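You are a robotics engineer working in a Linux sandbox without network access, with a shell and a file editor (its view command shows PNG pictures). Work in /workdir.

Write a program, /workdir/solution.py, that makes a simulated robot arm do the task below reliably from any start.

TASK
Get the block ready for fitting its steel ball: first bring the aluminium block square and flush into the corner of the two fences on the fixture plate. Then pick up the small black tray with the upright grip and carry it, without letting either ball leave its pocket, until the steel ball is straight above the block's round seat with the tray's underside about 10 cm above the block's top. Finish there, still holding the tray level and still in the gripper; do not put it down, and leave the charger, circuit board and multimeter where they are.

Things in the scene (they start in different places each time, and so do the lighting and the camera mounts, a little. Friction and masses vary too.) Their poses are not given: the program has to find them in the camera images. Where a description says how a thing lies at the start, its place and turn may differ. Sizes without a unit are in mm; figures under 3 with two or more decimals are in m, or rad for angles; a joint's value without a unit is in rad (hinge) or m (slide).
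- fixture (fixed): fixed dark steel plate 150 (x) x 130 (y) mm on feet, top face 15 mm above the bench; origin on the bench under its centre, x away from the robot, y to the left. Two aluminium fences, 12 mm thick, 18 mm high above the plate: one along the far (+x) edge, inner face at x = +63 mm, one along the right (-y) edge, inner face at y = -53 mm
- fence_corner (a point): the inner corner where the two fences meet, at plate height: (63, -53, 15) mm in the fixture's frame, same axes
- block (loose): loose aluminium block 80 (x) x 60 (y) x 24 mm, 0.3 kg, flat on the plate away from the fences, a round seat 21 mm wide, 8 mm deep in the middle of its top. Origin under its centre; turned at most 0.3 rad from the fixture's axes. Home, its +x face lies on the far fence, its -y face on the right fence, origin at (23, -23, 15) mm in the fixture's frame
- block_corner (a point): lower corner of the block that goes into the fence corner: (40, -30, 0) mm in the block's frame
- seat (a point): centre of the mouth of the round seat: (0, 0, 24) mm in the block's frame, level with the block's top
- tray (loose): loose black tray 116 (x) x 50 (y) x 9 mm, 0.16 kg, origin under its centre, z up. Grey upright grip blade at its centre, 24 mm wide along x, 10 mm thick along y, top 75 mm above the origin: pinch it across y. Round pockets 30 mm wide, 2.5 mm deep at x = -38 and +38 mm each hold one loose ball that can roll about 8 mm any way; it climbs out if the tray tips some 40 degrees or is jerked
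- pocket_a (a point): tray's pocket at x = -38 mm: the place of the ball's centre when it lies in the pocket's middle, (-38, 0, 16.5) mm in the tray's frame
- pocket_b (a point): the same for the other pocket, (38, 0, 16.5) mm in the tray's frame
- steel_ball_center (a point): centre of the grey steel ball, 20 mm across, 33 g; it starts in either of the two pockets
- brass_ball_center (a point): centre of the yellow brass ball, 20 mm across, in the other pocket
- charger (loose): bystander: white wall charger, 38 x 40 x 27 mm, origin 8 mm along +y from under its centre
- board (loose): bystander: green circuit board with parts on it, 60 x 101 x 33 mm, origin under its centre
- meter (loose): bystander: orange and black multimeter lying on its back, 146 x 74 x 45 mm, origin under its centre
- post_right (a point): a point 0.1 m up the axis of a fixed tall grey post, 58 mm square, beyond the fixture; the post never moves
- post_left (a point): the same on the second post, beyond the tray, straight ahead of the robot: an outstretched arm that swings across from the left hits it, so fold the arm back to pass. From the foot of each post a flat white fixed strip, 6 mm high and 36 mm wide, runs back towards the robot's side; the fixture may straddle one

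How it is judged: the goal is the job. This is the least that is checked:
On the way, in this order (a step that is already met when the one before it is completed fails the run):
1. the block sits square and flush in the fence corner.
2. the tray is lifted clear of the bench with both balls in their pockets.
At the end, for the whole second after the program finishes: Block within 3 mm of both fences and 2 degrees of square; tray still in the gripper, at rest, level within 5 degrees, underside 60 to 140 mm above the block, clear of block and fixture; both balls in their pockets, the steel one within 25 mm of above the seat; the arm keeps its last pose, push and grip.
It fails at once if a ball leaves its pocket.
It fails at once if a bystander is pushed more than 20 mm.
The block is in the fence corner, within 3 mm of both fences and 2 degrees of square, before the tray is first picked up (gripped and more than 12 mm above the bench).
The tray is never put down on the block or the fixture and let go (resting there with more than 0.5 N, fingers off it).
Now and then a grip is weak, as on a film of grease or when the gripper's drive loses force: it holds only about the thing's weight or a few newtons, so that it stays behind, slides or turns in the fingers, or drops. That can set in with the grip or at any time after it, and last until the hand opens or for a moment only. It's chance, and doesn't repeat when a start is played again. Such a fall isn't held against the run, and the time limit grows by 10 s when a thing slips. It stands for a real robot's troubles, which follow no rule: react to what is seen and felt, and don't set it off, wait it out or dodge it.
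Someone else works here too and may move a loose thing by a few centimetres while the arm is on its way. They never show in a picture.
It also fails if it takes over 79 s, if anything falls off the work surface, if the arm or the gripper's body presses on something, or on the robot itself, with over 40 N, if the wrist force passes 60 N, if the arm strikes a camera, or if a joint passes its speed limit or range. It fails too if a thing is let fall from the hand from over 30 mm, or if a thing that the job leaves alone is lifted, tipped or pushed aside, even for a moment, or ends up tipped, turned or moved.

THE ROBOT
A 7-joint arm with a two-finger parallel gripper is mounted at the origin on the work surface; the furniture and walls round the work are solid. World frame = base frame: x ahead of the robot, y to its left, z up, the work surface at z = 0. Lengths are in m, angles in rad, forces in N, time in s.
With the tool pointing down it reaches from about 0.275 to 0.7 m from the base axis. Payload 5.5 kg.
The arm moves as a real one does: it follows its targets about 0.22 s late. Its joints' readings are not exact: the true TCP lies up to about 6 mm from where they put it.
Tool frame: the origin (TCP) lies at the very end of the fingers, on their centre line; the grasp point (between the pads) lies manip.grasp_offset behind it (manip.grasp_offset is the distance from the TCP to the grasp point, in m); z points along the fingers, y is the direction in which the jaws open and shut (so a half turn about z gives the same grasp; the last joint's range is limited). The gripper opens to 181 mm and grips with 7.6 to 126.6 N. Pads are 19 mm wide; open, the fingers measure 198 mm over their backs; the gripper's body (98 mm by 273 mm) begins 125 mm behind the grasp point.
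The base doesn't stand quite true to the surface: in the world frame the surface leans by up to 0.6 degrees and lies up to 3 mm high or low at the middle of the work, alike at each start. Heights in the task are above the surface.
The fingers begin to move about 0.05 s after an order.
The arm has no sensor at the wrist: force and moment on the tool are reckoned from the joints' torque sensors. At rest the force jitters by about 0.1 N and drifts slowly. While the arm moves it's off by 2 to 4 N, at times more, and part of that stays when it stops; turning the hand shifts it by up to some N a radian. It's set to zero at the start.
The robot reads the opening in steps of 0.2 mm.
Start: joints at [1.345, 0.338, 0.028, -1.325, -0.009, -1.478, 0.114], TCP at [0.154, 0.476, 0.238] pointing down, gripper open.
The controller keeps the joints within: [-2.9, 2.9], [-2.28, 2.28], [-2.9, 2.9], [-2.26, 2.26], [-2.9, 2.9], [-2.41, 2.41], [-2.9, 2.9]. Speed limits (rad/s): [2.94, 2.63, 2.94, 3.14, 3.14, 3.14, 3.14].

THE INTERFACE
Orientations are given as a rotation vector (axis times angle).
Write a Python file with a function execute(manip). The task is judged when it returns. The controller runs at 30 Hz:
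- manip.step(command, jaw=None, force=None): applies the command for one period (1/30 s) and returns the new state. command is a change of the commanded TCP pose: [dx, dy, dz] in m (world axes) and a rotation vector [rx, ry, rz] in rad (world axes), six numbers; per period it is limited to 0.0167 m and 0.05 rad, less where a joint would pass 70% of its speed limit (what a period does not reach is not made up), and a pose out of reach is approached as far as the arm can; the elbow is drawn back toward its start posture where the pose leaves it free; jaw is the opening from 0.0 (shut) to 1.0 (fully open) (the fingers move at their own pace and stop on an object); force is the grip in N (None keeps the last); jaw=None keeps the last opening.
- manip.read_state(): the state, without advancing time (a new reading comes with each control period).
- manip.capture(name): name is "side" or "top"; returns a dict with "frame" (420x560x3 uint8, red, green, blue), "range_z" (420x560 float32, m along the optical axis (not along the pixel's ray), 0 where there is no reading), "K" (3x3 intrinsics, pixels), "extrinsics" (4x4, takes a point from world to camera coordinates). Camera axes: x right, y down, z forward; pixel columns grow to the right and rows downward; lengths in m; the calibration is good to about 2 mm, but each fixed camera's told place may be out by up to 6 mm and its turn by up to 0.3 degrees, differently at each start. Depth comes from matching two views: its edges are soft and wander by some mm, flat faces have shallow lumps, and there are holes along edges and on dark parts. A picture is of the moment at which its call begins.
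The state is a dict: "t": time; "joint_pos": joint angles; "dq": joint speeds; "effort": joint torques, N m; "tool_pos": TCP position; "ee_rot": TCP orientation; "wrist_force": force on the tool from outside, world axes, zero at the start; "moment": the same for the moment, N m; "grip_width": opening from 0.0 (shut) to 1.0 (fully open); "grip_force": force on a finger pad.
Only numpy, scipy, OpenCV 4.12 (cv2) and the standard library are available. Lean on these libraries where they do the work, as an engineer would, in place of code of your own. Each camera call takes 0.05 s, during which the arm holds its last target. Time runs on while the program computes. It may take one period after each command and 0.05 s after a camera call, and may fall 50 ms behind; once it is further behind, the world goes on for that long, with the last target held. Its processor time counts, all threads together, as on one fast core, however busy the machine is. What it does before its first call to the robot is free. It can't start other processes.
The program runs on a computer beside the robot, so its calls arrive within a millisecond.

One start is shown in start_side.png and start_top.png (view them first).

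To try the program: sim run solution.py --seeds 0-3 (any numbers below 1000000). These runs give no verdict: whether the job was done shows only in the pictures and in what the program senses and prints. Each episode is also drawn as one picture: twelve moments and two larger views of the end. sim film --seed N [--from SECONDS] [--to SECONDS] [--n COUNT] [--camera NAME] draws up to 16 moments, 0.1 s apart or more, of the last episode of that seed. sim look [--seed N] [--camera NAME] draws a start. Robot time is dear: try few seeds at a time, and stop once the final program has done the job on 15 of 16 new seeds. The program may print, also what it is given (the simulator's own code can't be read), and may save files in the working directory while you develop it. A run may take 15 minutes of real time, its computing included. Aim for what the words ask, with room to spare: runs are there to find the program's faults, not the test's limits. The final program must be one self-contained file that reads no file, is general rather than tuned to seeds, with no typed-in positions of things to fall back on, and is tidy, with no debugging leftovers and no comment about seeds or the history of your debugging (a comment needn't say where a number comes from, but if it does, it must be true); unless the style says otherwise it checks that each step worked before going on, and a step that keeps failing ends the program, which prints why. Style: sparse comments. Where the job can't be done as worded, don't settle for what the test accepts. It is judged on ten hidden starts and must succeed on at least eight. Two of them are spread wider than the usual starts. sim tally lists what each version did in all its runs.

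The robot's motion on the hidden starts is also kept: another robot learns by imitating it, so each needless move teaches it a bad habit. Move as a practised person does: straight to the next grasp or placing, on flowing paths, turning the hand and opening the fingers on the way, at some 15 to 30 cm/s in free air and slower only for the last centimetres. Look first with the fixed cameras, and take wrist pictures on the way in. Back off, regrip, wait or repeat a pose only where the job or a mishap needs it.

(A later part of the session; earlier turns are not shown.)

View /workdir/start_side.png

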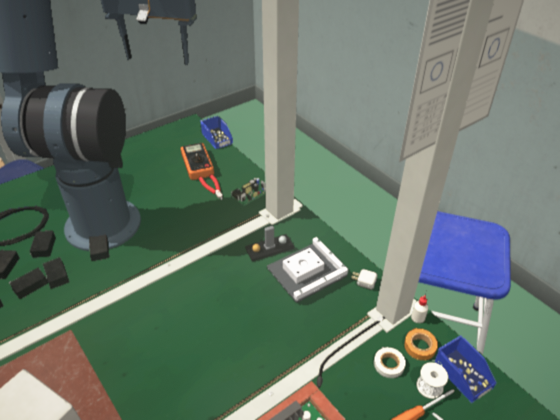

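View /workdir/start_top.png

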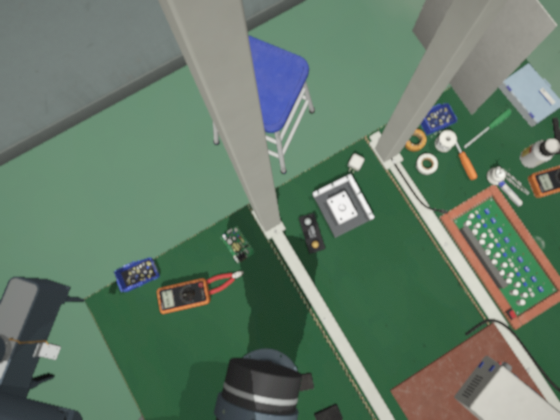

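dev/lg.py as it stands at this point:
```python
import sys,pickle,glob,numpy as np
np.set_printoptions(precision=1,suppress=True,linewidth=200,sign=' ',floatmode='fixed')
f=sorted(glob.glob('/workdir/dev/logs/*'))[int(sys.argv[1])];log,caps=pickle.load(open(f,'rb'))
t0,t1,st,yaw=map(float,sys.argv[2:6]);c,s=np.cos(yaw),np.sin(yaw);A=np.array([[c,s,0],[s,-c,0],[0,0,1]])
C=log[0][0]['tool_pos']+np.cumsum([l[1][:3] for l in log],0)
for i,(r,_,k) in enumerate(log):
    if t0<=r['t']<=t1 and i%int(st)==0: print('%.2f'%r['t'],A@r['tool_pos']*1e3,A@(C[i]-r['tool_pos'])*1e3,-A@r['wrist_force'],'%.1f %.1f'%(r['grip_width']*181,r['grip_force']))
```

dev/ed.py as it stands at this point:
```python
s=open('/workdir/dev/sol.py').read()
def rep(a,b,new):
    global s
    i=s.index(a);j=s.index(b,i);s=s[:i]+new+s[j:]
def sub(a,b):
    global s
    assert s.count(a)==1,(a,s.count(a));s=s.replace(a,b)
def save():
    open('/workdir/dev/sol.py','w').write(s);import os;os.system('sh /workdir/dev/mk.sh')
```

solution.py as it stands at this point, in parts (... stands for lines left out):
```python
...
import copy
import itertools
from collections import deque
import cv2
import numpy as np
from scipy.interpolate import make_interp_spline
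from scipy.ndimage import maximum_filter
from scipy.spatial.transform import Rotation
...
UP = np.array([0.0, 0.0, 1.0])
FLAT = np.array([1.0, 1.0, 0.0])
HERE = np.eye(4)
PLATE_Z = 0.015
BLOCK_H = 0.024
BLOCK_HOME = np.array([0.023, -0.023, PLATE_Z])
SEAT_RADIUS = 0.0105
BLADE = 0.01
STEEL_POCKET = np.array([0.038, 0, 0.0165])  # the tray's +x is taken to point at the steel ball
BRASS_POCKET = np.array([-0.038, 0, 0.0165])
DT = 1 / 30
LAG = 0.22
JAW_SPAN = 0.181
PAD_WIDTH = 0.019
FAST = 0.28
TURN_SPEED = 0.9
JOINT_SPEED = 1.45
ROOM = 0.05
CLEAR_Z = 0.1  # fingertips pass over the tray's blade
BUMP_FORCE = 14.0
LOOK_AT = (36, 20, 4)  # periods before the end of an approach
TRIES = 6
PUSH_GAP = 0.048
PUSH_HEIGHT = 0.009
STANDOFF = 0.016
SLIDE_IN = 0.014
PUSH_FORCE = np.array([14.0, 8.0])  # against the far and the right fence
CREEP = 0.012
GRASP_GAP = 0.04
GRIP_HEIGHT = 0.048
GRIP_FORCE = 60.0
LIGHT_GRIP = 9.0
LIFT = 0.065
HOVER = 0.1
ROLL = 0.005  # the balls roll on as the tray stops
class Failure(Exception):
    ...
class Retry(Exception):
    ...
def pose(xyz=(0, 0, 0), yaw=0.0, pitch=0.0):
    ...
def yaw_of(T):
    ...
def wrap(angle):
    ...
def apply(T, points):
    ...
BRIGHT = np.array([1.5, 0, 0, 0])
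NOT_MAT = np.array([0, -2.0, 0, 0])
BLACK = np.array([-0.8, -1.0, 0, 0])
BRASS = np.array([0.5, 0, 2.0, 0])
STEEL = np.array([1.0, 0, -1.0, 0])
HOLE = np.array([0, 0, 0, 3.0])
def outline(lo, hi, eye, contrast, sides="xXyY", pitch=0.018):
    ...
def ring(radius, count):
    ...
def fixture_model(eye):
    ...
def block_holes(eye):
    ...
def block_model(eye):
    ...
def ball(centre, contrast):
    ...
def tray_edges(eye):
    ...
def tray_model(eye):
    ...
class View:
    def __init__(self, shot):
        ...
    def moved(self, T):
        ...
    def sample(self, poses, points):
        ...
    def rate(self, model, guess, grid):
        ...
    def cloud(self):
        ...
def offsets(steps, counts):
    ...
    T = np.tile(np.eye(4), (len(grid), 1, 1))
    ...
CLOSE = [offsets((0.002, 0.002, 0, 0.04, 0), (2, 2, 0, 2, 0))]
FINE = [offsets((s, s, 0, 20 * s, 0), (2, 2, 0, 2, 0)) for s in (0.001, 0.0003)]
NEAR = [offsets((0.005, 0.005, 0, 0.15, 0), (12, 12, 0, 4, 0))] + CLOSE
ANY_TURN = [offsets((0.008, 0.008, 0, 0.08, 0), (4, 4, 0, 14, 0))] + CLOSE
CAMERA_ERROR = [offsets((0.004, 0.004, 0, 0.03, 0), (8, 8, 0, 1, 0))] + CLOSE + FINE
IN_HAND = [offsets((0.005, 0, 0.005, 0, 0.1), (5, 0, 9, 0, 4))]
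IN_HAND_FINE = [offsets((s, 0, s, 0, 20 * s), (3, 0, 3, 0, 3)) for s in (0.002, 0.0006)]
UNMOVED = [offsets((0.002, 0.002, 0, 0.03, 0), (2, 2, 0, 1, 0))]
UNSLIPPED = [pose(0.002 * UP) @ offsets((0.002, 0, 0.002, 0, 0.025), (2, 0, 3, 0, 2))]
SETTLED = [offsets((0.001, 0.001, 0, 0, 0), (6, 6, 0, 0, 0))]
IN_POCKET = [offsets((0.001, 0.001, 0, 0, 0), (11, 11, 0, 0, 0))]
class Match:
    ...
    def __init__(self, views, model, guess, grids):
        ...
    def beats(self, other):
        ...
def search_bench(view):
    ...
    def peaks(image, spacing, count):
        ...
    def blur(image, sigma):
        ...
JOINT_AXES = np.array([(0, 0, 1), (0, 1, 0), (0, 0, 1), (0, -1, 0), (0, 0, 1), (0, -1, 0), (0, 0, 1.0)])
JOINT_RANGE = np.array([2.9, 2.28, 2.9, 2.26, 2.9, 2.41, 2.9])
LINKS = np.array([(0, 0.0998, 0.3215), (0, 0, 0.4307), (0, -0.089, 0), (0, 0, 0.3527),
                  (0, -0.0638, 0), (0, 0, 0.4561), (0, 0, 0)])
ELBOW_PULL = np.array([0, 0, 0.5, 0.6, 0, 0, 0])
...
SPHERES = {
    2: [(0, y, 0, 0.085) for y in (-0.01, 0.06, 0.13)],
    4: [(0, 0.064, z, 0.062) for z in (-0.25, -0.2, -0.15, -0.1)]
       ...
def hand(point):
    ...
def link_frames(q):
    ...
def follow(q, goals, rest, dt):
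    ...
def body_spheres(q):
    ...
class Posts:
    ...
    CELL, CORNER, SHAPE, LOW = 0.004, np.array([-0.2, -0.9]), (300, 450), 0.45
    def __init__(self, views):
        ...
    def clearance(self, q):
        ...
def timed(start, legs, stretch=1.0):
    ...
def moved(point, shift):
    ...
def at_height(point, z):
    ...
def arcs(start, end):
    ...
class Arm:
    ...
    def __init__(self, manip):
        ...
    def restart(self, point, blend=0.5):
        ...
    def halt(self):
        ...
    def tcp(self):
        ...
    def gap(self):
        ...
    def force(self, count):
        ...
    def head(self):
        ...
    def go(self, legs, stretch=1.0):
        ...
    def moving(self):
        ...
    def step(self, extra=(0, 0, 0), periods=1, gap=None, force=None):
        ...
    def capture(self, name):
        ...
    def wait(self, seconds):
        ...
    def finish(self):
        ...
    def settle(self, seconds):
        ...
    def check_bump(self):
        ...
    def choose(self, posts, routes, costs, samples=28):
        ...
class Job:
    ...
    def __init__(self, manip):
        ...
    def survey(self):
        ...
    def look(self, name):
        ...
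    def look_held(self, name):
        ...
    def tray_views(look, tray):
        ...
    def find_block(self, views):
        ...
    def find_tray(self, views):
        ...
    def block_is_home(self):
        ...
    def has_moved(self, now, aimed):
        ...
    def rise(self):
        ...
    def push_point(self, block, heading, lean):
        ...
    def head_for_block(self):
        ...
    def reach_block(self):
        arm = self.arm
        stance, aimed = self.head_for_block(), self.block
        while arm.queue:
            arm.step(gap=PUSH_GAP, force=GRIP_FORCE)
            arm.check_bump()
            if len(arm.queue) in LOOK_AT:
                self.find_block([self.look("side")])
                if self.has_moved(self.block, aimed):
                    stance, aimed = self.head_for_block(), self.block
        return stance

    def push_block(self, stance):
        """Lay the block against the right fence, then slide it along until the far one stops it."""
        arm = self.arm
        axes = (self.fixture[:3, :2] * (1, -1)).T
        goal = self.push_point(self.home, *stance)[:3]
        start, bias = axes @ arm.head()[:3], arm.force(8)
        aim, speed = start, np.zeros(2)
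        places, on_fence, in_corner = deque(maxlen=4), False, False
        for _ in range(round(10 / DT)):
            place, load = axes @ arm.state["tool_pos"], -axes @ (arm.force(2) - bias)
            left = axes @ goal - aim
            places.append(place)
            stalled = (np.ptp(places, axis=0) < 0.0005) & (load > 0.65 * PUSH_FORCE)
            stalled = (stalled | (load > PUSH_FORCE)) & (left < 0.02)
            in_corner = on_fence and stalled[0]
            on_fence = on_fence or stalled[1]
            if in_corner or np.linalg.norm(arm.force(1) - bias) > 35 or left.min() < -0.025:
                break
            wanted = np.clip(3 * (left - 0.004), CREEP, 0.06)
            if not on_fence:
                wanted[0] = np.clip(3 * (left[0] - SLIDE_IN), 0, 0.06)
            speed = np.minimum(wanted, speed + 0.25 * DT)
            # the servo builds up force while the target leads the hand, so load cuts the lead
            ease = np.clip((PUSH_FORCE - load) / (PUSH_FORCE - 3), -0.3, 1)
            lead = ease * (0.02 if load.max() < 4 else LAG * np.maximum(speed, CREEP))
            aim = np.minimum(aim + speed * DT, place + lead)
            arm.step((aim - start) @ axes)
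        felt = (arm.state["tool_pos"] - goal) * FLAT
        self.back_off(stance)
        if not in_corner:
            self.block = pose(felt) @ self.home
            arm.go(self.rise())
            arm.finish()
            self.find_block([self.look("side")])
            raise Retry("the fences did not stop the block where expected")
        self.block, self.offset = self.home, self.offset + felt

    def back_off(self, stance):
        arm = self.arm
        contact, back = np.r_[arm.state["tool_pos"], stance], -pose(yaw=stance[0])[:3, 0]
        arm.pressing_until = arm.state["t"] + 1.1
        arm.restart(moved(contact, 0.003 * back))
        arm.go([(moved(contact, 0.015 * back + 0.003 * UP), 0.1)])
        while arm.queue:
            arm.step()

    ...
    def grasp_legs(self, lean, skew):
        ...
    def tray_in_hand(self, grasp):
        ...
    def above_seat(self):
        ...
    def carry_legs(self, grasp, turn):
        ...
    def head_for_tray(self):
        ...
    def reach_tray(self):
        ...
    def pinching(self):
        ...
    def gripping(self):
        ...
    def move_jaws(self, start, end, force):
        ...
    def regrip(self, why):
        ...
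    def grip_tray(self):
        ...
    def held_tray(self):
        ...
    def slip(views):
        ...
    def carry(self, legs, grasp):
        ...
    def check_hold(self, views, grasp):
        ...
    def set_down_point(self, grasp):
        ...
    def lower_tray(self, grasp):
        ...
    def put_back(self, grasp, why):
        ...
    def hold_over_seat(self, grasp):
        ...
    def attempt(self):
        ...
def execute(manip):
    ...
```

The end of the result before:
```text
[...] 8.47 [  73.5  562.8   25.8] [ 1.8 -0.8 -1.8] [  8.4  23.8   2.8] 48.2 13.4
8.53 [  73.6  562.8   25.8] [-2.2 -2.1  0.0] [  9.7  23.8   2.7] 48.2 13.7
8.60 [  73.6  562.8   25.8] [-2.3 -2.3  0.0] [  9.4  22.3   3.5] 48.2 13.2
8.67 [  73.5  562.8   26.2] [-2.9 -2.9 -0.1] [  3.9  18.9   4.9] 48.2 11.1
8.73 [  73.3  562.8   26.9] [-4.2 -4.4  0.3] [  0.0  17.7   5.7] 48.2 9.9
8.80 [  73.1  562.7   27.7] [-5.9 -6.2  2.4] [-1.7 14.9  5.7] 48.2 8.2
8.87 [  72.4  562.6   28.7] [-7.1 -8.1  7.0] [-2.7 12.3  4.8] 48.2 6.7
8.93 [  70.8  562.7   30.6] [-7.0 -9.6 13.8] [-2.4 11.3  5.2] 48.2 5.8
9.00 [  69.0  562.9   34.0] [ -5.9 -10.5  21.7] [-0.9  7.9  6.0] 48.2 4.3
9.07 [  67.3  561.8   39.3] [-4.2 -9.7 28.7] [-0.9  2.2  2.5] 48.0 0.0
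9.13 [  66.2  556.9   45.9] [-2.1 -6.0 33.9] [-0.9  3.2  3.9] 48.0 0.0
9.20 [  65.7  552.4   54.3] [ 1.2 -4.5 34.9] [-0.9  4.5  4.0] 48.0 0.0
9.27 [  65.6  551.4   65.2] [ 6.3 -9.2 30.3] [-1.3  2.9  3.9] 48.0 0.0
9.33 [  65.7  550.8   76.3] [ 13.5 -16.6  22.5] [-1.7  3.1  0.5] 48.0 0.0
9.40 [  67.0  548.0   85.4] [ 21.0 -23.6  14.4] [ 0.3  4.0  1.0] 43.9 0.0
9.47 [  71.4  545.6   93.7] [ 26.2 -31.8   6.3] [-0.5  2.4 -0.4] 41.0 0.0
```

```bash
cd /workdir && python3 dev/lg.py -1 10.5 24 6 0.680
```

```text
10.57 [  56.7  535.3   83.8] [ -8.3   5.0 -33.2] [-0.2  3.7  3.1] 48.0 0.0
10.82 [  47.0  541.7   54.0] [  3.5   1.4 -21.4] [-2.0  2.9  1.8] 48.0 0.0
11.02 [  49.1  543.6   36.2] [  4.1   4.1 -11.6] [ 0.6  4.5  0.3] 48.0 0.0
11.22 [  53.1  545.9   25.9] [ 1.6  4.4 -1.9] [-1.2  3.7  2.1] 48.0 0.0
11.42 [  55.3  545.7   22.9] [ 0.1  7.1  1.1] [-1.9  5.0  2.8] 48.0 0.0
11.62 [  56.1  551.7   24.1] [-0.4  3.5 -0.1] [-1.7  4.2  2.0] 48.0 0.0
11.82 [  56.1  556.1   24.5] [-0.1  1.5 -0.5] [-2.2  4.5  2.2] 48.0 0.0
12.02 [  56.3  557.8   24.4] [-0.2  2.2 -0.4] [-2.2  4.9  1.8] 48.0 0.0
12.22 [  56.4  559.9   24.4] [-0.2  2.5 -0.4] [-2.8  4.4  2.7] 48.0 0.0
12.42 [  56.4  562.0   24.4] [-0.2  2.8 -0.4] [-2.4  4.7  1.3] 48.0 0.9
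12.62 [  56.7  562.8   24.0] [-0.2 -0.2 -0.0] [-2.5 13.8 -6.5] 48.0 5.1
12.82 [  56.7  562.9   23.9] [ 4.0 -0.8  0.1] [-2.2 15.5 -8.6] 48.0 5.8
13.02 [  56.8  562.8   23.9] [ 3.7 -0.8  0.1] [  1.8  17.4 -10.4] 48.0 6.6
13.22 [  56.9  562.9   23.8] [ 3.1 -0.8  0.2] [  5.6  18.9 -12.1] 48.0 7.5
13.42 [  57.6  562.7   23.6] [ 2.8 -0.7  0.4] [ 2.4 11.9 -8.0] 48.0 4.3
13.62 [  58.5  562.6   23.4] [ 3.1  0.7  0.6] [ 0.9 10.7 -7.5] 48.0 4.0
13.82 [  58.8  562.7   23.3] [ 2.9 -0.5  0.7] [ 2.6 12.4 -8.9] 48.0 4.7
14.02 [  59.1  562.7   23.3] [ 2.7 -0.8  0.7] [ 3.0 12.7 -8.7] 48.0 4.7
14.22 [  59.6  562.5   22.8] [ 2.6  0.7  1.2] [ 2.3 10.0 -6.2] 48.0 3.5
14.42 [  60.1  562.6   22.7] [ 2.4  0.1  1.3] [ 2.9 11.6 -7.1] 48.0 4.0
14.62 [  60.3  562.6   22.7] [ 2.3 -0.4  1.3] [ 3.4 12.1 -7.6] 48.0 4.3
14.82 [  60.7  562.6   22.9] [ 2.4 -0.7  1.1] [ 2.0 10.9 -2.0] 48.0 3.8
15.02 [  61.2  562.5   22.9] [ 2.6  0.6  1.1] [ 1.7 10.5 -2.2] 48.0 3.6
15.22 [  61.3  562.6   22.8] [ 2.6 -0.2  1.2] [ 2.6 12.0 -3.8] 48.0 4.2
15.42 [  61.4  562.6   22.8] [ 2.5 -0.5  1.2] [ 2.7 12.2 -4.2] 48.0 4.4
15.62 [  61.6  562.6   22.8] [ 2.4 -0.4  1.2] [ 2.6 10.5 -3.8] 48.0 3.6
15.82 [  62.1  562.5   22.9] [ 2.4  0.5  1.1] [ 2.5 10.6 -2.4] 48.0 3.7
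16.02 [  62.2  562.6   22.8] [ 2.5 -0.2  1.2] [ 2.9 11.8 -3.8] 48.0 4.2
16.22 [  62.2  562.6   22.8] [ 2.4 -0.5  1.2] [ 3.1 12.3 -4.1] 48.0 4.3
16.42 [  62.4  562.6   22.8] [ 2.5 -0.7  1.2] [ 2.7 12.4 -4.8] 48.0 4.4
16.62 [  62.6  562.5   22.9] [ 2.6  0.4  1.1] [ 1.7 10.7 -2.2] 48.0 3.5
16.82 [  62.9  562.5   22.8] [ 2.6  0.1  1.1] [ 1.1 11.1 -2.9] 48.0 3.8
17.02 [  62.9  562.5   22.8] [ 2.6 -0.1  1.2] [ 1.5 11.6 -3.6] 48.0 4.0
17.22 [  63.0  562.6   22.8] [ 2.6 -0.3  1.2] [ 2.0 11.9 -3.8] 48.0 4.2
17.42 [  63.0  562.6   22.8] [ 2.6 -0.3  1.2] [ 2.1 11.9 -3.9] 48.0 4.2
17.62 [  63.1  562.6   22.8] [ 2.6 -0.5  1.2] [ 2.2 12.5 -4.1] 48.0 4.4
17.82 [  63.2  562.6   22.8] [ 2.6 -0.5  1.2] [ 2.5 12.0 -4.5] 48.0 4.4
18.02 [  63.4  562.5   22.9] [ 2.6  0.2  1.1] [ 1.8 11.0 -2.1] 48.0 3.6
18.22 [  63.7  562.5   22.8] [ 2.6 -0.2  1.2] [ 1.6 12.0 -2.3] 48.0 3.8
18.42 [  63.6  562.5   22.8] [ 2.6 -0.6  1.2] [-0.4 12.4 -2.7] 48.0 3.9
18.62 [  63.6  562.5   22.8] [ 2.6 -0.5  1.2] [-0.4 12.4 -2.7] 48.0 3.9
18.82 [  63.6  562.5   22.8] [ 2.6 -0.5  1.2] [-0.4 12.4 -2.8] 48.0 3.9
19.02 [  63.6  562.5   22.8] [ 2.6 -0.6  1.2] [-0.3 12.5 -2.7] 48.0 3.9
19.22 [  63.6  562.5   22.8] [ 2.6 -0.5  1.2] [ 0.1 12.5 -2.7] 48.0 3.9
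19.42 [  63.8  562.5   22.8] [ 2.7 -0.5  1.2] [ 1.3 11.6 -3.8] 48.0 3.5
19.62 [  63.7  562.5   22.9] [ 2.6  0.5  1.1] [ 1.1 10.4 -1.2] 48.0 3.3
19.82 [  64.1  562.5   22.9] [ 2.5  0.5  1.1] [ 1.6 10.7 -1.8] 48.0 3.4
20.02 [  64.1  562.5   22.9] [ 2.6  0.3  1.1] [ 1.7 10.7 -2.3] 48.0 3.5
20.22 [  64.1  562.5   22.9] [ 2.6  0.2  1.1] [ 1.5 11.0 -2.5] 48.0 3.7
20.42 [  64.1  562.5   22.9] [ 2.6  0.2  1.1] [ 1.4 11.1 -2.6] 48.0 3.7
20.62 [  64.0  562.5   22.9] [ 2.6  0.1  1.1] [ 1.1 11.1 -2.5] 48.0 3.7
20.82 [  64.0  562.5   22.9] [-2.6 -2.6  0.2] [ 1.0 10.8 -2.8] 48.0 3.6
21.02 [  61.4  561.4   22.4] [-4.7 -6.2  6.9] [-3.0  4.1  1.6] 48.0 0.0
21.22 [  58.6  557.5   30.4] [-5.1 -5.5 26.5] [-1.7  3.4  3.0] 48.0 0.0
21.42 [  57.9  547.3   53.4] [-4.4  4.6 35.8] [-1.0  5.2  2.3] 48.0 0.0
21.62 [  57.6  549.3   84.2] [-4.2  2.6 15.6] [-0.7  2.2  1.4] 48.0 0.0
21.87 [  54.8  550.9   98.1] [-0.3 -0.2  1.9] [-1.4  2.8  1.1] 42.0 0.0
22.07 [  54.5  550.9  100.2] [ 15.2 -16.9  -0.2] [-2.0  3.6  2.2] 40.0 0.0
22.32 [  68.0  528.5  101.9] [ 30.9 -26.6  -1.9] [-1.9  4.2  1.8] 40.0 0.0
22.52 [  91.1  504.9  102.6] [ 38.1 -36.4  -2.6] [ 0.2  1.9  1.3] 40.0 0.0
22.72 [ 120.6  475.0  102.6] [ 39.0 -39.8  -2.6] [-0.9  1.3  2.0] 40.0 0.0
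23.02 [ 160.4  434.9  103.2] [ 28.3 -30.7  -5.0] [ 0.1  2.2  2.7] 40.0 0.0
23.22 [ 181.2  412.8  100.1] [ 27.3 -21.9 -17.0] [ 0.3  2.3  0.4] 40.0 0.0
23.42 [ 204.3  397.9   88.1] [ 16.6  -8.3 -26.6] [-0.9  2.4  0.8] 40.0 0.0
23.67 [ 222.4  389.3   59.7] [  7.5  -0.3 -14.5] [ 0.9  3.1  1.8] 40.0 0.0
23.87 [ 231.4  388.4   47.0] [ 2.6  0.2 -9.3] [ 0.4  1.7  2.4] 40.0 0.0
```

```bash
cd /workdir/dev && python3 - <<'E'
from ed import *
sub("""            ease = np.clip((PUSH_FORCE - load) / (PUSH_FORCE - 3), -0.3, 1)
            lead = ease * (0.02 if load.max() < 4 else LAG * np.maximum(speed, CREEP))
            aim = np.minimum(aim + speed * DT, place + lead)
""","""            ease = np.minimum((PUSH_FORCE - load) / 5, 2)
            lead = ease * (0.02 if load.max() < 4 else LAG * np.maximum(speed, CREEP))
            aim = np.minimum(aim + speed * DT, place + np.clip(lead, -0.0025, 0.02))
""")
sub("""    def back_off(self, stance):
        arm = self.arm
""","""    def back_off(self, stance):
        \"\"\"The fingers part first: the arm is slow to reverse and would drag the block along.\"\"\"
        arm = self.arm
""")
sub("""        while arm.queue:
            arm.step()

    # ---- the tray""","""        while arm.queue:
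            arm.step(gap=PUSH_GAP + 0.014)

    # ---- the tray""")
save()
E
cd /workdir; sim run dev/run.py --seeds 200,201,203 | grep -v " [TH] q"
```

```text
seed 200: ran (15.52 s, 0.18 s of it while the program computed)
  peaks (forces smoothed over 0.04 s; joint_speed as a share of its limit): {'wrist_N': 27.13, 'joint_speed': 0.44}
  printed:
    0.05 B q 0.55 0.72 seen 2.00 moved 6.8 [-29.6  24.8] 10.9
    shifts [0.0012 0.0049] [ 0.375 -0.418] [ 0.4483 -0.2413]
    choose 4 0.05 1.0
    3.02 B q 0.69 0.97 seen 1.00 moved 0.3 [-29.3  24.9] 10.9
    3.60 B q 0.69 0.97 seen 1.00 moved 0.0 [-29.3  24.9] 10.9
    4.22 B q 0.69 0.97 seen 1.00 moved 0.0 [-29.3  24.9] 10.9
    8.23 felt [0.0081 0.0017] [10.3892 14.5952] True
    choose 0 0.092 1.0
    9.47 B q 0.68 0.96 seen 1.00 moved 0.5 [0.4 0.3] -0.3
    10.08 B q 0.65 0.97 seen 1.00 moved 0.4 [0.7 0.6] -0.3
    10.67 B q 0.64 0.97 seen 1.00 moved 0.3 [0.7 0.3] -0.3
    grip [-1.  1.  0.] 0.6213526725769043 0.5681818181818182
    holes 0.95 1.00 balls 0.86 1.00 0.89 1.00 miss [ 0.0021 -0.0034 -0.    ] 0.13970408477629967
    Done: block seen 0.8 mm and 0.3 degrees from home, steel ball 4.0 mm from above the seat.
    /workdir/dev/logs/220228233.pkl
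seed 201: ran (16.45 s, 0.18 s of it while the program computed)
  peaks (forces smoothed over 0.04 s; joint_speed as a share of its limit): {'wrist_N': 30.08, 'joint_speed': 0.44}
  printed:
    0.05 B q 0.50 0.66 seen 2.00 moved 15.2 [-34.7  32.7] 3.9
    shifts [0.0026 0.0011] [ 0.5091 -0.3831] [ 0.533  -0.1195]
    choose 30 0.058 1.0
    2.95 B q 0.67 0.93 seen 1.00 moved 0.6 [-34.7  33.3] 3.9
    3.53 B q 0.68 0.93 seen 1.00 moved 0.0 [-34.7  33.3] 4.2
    4.15 B q 0.67 0.91 seen 1.00 moved 0.0 [-34.7  33.3] 4.2
    8.17 felt [0.0031 0.0031] [12.1149 18.0058] True
    choose 24 0.042 1.22
    9.30 B q 0.35 0.48 seen 1.00 moved 53.9 [  4.4 -53.8] 7.1
    9.88 B q 0.34 0.48 seen 1.00 moved 54.3 [  3.9 -54.2] 7.4
    10.50 B q 0.35 0.48 seen 1.00 moved 53.9 [  4.4 -53.8] 7.1
    11.08 B q 0.35 0.48 seen 1.00 moved 53.9 [  4.4 -53.8] 7.1
    grip [0. 0. 0.] 0.4381706164433406 0.5909090909090909
    holes 0.83 0.75 balls 0.58 0.50 0.82 2.00 miss [ 0.0009 -0.0069 -0.    ] 0.13997482621660515
    Done: block seen 0.0 mm and 0.0 degrees from home, steel ball 7.0 mm from above the seat.
    /workdir/dev/logs/220225091.pkl
seed 203: ran (15.72 s, 0.12 s of it while the program computed)
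  peaks (forces smoothed over 0.04 s; joint_speed as a share of its limit): {'wrist_N': 23.38, 'joint_speed': 0.44}
  printed:
    0.05 B q 0.63 0.69 seen 2.00 moved 2.6 [-21.3  21. ] 4.1
    shifts [ 0.0011 -0.003 ] [ 0.4079 -0.3821] [ 0.4246 -0.1567]
    choose 3 0.051 1.0
    2.85 B q 0.80 0.95 seen 1.00 moved 0.3 [-21.  21.] 3.8
    3.43 B q 0.80 0.95 seen 1.00 moved 0.0 [-21.  21.] 3.8
    4.05 B q 0.79 0.95 seen 1.00 moved 0.0 [-21.  21.] 3.8
    7.87 felt [0.0033 0.0057] [10.8737 16.1767] True
    choose 0 0.054 1.0
    8.83 B q 0.60 0.96 seen 1.00 moved 0.4 [ 0.3 -0.3] 0.3
    9.47 B q 0.62 0.95 seen 1.00 moved 0.9 [0.9 0.4] 0.3
    10.08 B q 0.64 0.95 seen 1.00 moved 0.7 [0.3 0.1] 0.0
    10.67 B q 0.65 0.95 seen 1.00 moved 0.0 [0.3 0.1] 0.0
    grip [-3.  3.  0.] 0.4613068858782451 0.6818181818181818
    holes 0.87 1.00 balls 0.89 1.00 0.94 1.83 miss [ 0.0032 -0.0032 -0.    ] 0.1399282574995147
    Done: block seen 0.3 mm and 0.0 degrees from home, steel ball 4.5 mm from above the seat.
    /workdir/dev/logs/220232793.pkl
seed 200 drawn, picture: /workdir/pics/film_37_200.png
seed 201 drawn, picture: /workdir/pics/film_37_201.png
seed 203 drawn, picture: /workdir/pics/film_37_203.png
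3 run
```

View /workdir/pics/film_37_201.png

```bash
cd /workdir; cat dev/sh.py; ls dev/logs; python3 dev/lg.py -3 5.9 9.5 2 0.384
```

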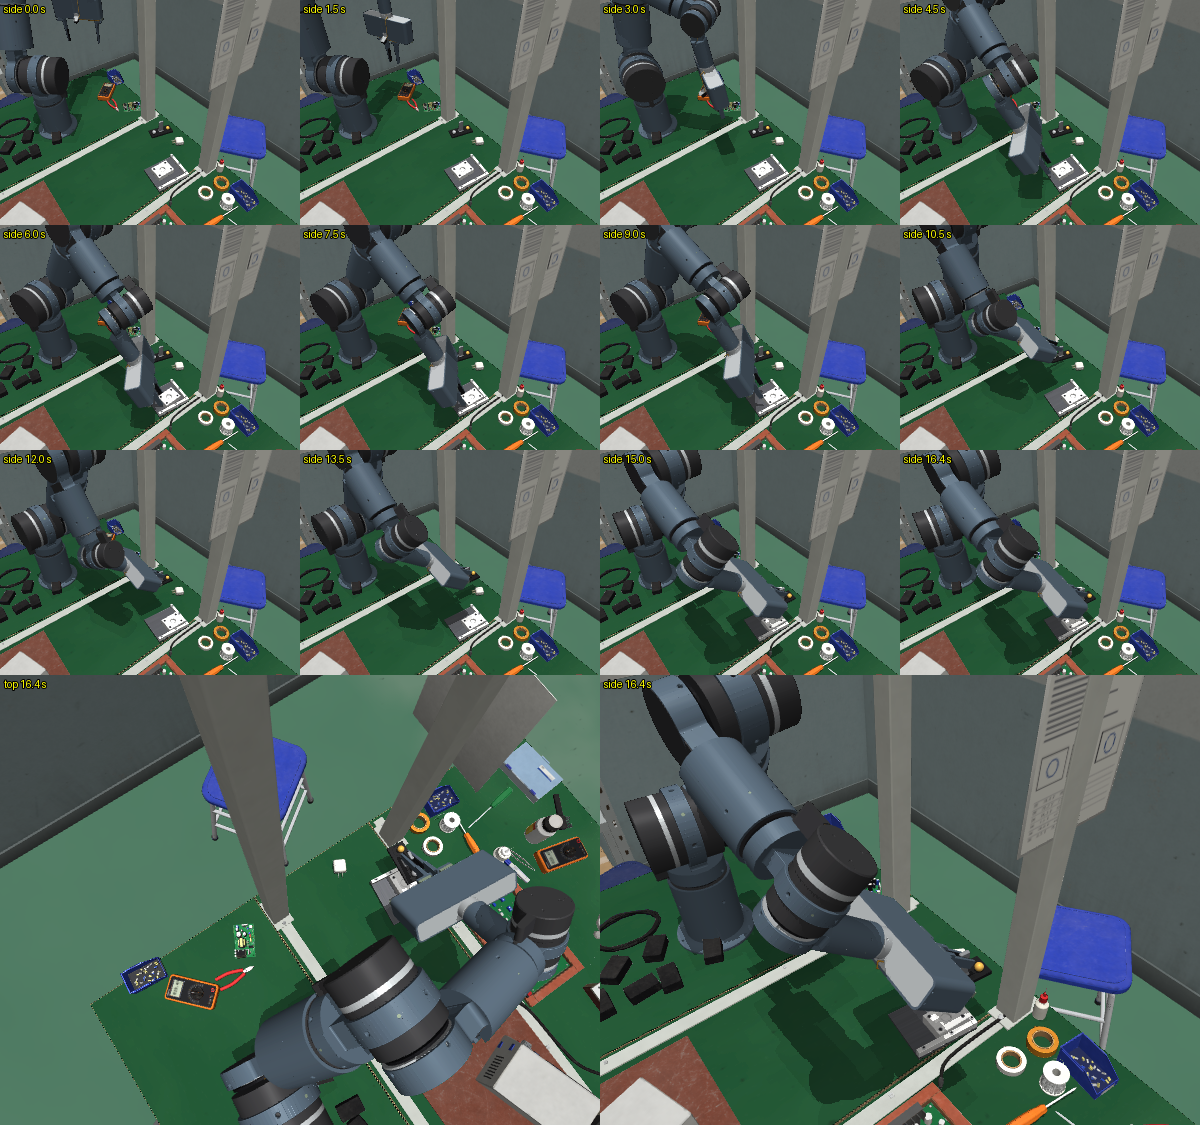

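```text
import sys,pickle,glob
from v import *
f=sorted(glob.glob('/workdir/dev/logs/*'))[int(sys.argv[1])];log,caps=pickle.load(open(f,'rb'))
t0,t1=map(float,sys.argv[2:4]);ims=[]
for n,s,c in caps:
    if t0<=s['t']<=t1:
        u,v=proj(c,s['tool_pos']-[0,0,.02]);im=cv2.resize(cv2.getRectSubPix(c['frame'][...,::-1].copy(),(96,96),(round(u)+.5,round(v)+.5)),None,fx=4,fy=4,interpolation=cv2.INTER_CUBIC);cv2.putText(im,'%s %.2f'%(n,s['t']),(5,15),0,.5,(0,255,255));ims.append(im)
ims=ims[:20]
while len(ims)%5: ims.append(ims[0]*0)
cv2.imwrite('a.png',np.vstack([np.hstack(ims[k:k+5]) for k in range(0,len(ims),5)]))
219972777.pkl
220018017.pkl
220081943.pkl
220225091.pkl
220228233.pkl
220232793.pkl
5.93 [ 302.1  551.4   24.3] [ 0.1  3.5 -0.3] [-1.8  0.4 -1.7] 48.0 0.3
6.00 [ 302.3  552.1   24.3] [ 0.1  3.6 -0.3] [-2.0  0.4 -1.8] 48.0 0.3
6.07 [ 302.4  552.8   24.3] [-0.0  3.7 -0.3] [-2.4  0.4 -2.0] 48.0 0.3
6.13 [ 302.5  553.5   24.2] [-0.0  3.8 -0.2] [-2.5 -0.1 -2.6] 48.0 0.3
6.20 [ 302.6  554.3   24.2] [-0.1  3.9 -0.2] [-2.7  0.0 -2.6] 48.0 0.3
6.27 [ 302.6  555.0   24.2] [-0.1  3.9 -0.2] [-2.7 -0.3 -3.0] 48.0 0.3
6.33 [ 302.7  555.9   24.2] [-0.2  3.8 -0.2] [-3.4  2.6 -3.6] 48.0 1.7
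6.40 [ 303.0  556.5   24.1] [-0.5  1.8 -0.1] [-4.0  2.6 -4.1] 48.0 1.8
6.47 [ 303.2  557.0   24.1] [-0.6  1.6 -0.1] [-3.7  6.2 -6.5] 48.0 3.4
6.53 [ 303.4  557.2   23.8] [-0.6 -0.5  0.2] [-2.6  8.8 -9.8] 48.0 4.5
6.60 [ 303.8  557.4   23.6] [ 0.5 -1.6  0.4] [ -1.8  10.9 -11.5] 48.0 5.7
6.67 [ 304.4  557.7   23.4] [ 1.5 -2.6  0.6] [  0.2  13.3 -12.5] 48.0 7.4
6.73 [ 305.0  557.9   23.3] [ 2.1 -2.6  0.7] [  2.4  15.3 -13.6] 48.0 8.7
6.80 [ 305.4  558.0   23.1] [ 2.8 -2.6  0.9] [  3.0  14.2 -15.4] 48.0 8.7
6.87 [ 305.8  558.0   23.1] [ 3.2 -2.5  0.9] [  3.9  13.4 -14.1] 48.0 8.5
6.93 [ 306.5  558.0   23.1] [ 3.3 -2.5  0.9] [  3.7  12.7 -12.8] 48.0 8.5
7.00 [ 307.4  558.0   23.1] [ 3.2 -2.5  0.9] [  4.0  13.1 -13.6] 48.0 8.6
7.07 [ 308.3  558.0   23.1] [ 3.1 -2.5  0.9] [  3.5  12.5 -13.7] 48.0 8.5
7.13 [ 309.1  558.0   23.0] [ 3.1 -2.5  1.0] [  2.8  13.0 -14.3] 48.0 8.6
7.20 [ 309.9  558.0   23.0] [ 3.1 -2.5  1.0] [  2.9  12.5 -14.4] 48.0 8.6
7.27 [ 310.7  558.0   23.0] [ 3.0 -2.5  1.0] [  3.0  12.0 -13.8] 48.0 8.6
7.33 [ 311.5  558.0   23.0] [ 3.0 -2.5  1.0] [  2.9  11.7 -14.1] 48.0 8.6
7.40 [ 312.3  558.0   23.0] [ 3.1 -2.5  1.0] [  3.5  11.8 -14.4] 48.0 8.7
7.47 [ 313.1  558.0   23.0] [ 3.1 -2.5  1.0] [  4.1  12.2 -14.5] 48.0 8.8
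7.53 [ 313.8  558.0   23.0] [ 3.1 -2.5  1.0] [  3.5  12.6 -15.3] 48.0 8.9
7.60 [ 314.6  558.0   23.0] [ 3.2 -2.5  1.0] [  3.6  12.8 -15.8] 48.0 8.9
7.67 [ 315.3  558.0   23.0] [ 3.3 -2.5  1.0] [  3.8  13.5 -15.6] 48.0 9.1
7.73 [ 316.0  558.0   23.0] [ 3.2 -2.5  1.0] [  4.0  13.8 -15.7] 48.0 9.3
7.80 [ 316.6  558.0   23.0] [ 3.3 -2.5  1.0] [  3.7  14.2 -15.7] 48.0 9.4
7.87 [ 317.3  558.0   23.0] [ 3.4 -2.5  1.0] [  4.2  14.9 -15.4] 48.0 9.5
7.93 [ 318.0  558.0   23.0] [ 3.1 -2.5  1.0] [  3.8  15.9 -15.8] 48.0 9.6
8.00 [ 318.6  558.0   23.0] [ 3.3 -2.5  1.0] [  3.7  16.0 -15.1] 48.0 9.8
8.07 [ 319.3  558.0   22.9] [ 3.4 -2.5  1.1] [  3.1  15.1 -15.8] 48.0 9.9
8.13 [ 319.6  558.0   22.9] [ 3.2 -2.5  1.1] [  8.2  16.1 -18.3] 48.0 11.4
8.20 [ 319.8  558.0   22.9] [-2.6 -1.6  0.0] [ 11.0  17.3 -20.9] 48.0 12.4
8.27 [ 320.5  558.9   23.0] [-3.6 -2.6 -0.1] [-1.1 -0.5 -2.5] 52.8 0.7
8.33 [ 321.6  560.0   23.3] [-5.6 -4.2 -0.1] [-4.4 -2.3 -1.9] 59.6 0.0
8.40 [ 321.0  559.0   22.8] [-6.6 -4.2  1.5] [-4.3 -1.9 -2.4] 61.5 0.0
8.47 [ 319.0  557.5   22.5] [-7.0 -4.2  4.7] [-3.6 -2.0 -2.4] 61.8 0.0
8.53 [ 317.0  556.3   23.1] [-7.3 -4.4  9.7] [-4.2 -3.0 -1.3] 62.0 0.0
8.60 [ 314.9  555.8   25.1] [-6.9 -5.0 16.5] [-3.1 -1.0 -0.7] 62.0 0.0
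8.67 [ 313.0  555.6   28.9] [-5.9 -5.2 23.9] [-3.3 -2.6 -1.1] 62.0 0.0
8.73 [ 312.1  553.0   34.5] [-5.2 -2.9 30.9] [-3.2 -2.1 -0.8] 62.0 0.0
8.80 [ 311.5  549.4   41.6] [-4.0 -0.5 35.9] [-2.6 -2.2 -0.8] 62.0 0.0
8.87 [ 308.7  546.1   49.9] [ 0.5 -0.5 37.6] [-2.4 -0.9 -0.8] 62.0 0.0
8.93 [ 306.8  545.7   60.7] [ 5.7 -6.5 33.8] [-3.7 -2.9 -1.0] 62.0 0.0
9.00 [ 307.1  545.5   72.2] [ 10.2 -15.9  26.1] [-0.9 -2.3 -2.8] 62.0 0.0
9.07 [ 308.8  545.1   83.6] [ 14.7 -27.6  16.2] [-4.6 -0.8 -0.0] 61.3 0.0
9.13 [ 311.6  543.4   93.6] [ 18.7 -39.2   6.4] [-2.4 -4.6 -3.4] 51.6 0.0
9.20 [ 316.2  532.7   98.2] [ 21.0 -42.1   1.8] [-1.1 -3.5 -1.7] 42.9 0.0
9.27 [ 322.3  520.2  100.3] [ 21.8 -43.2  -0.3] [-3.1 -1.8 -4.0] 40.8 0.0
9.38 [ 334.1  497.1  102.1] [ 16.8 -33.6  -2.1] [-3.8 -0.8 -2.6] 40.0 0.0
9.45 [ 339.5  485.3  102.6] [ 18.4 -35.5  -2.6] [-2.8 -1.8 -2.2] 40.0 0.0
```

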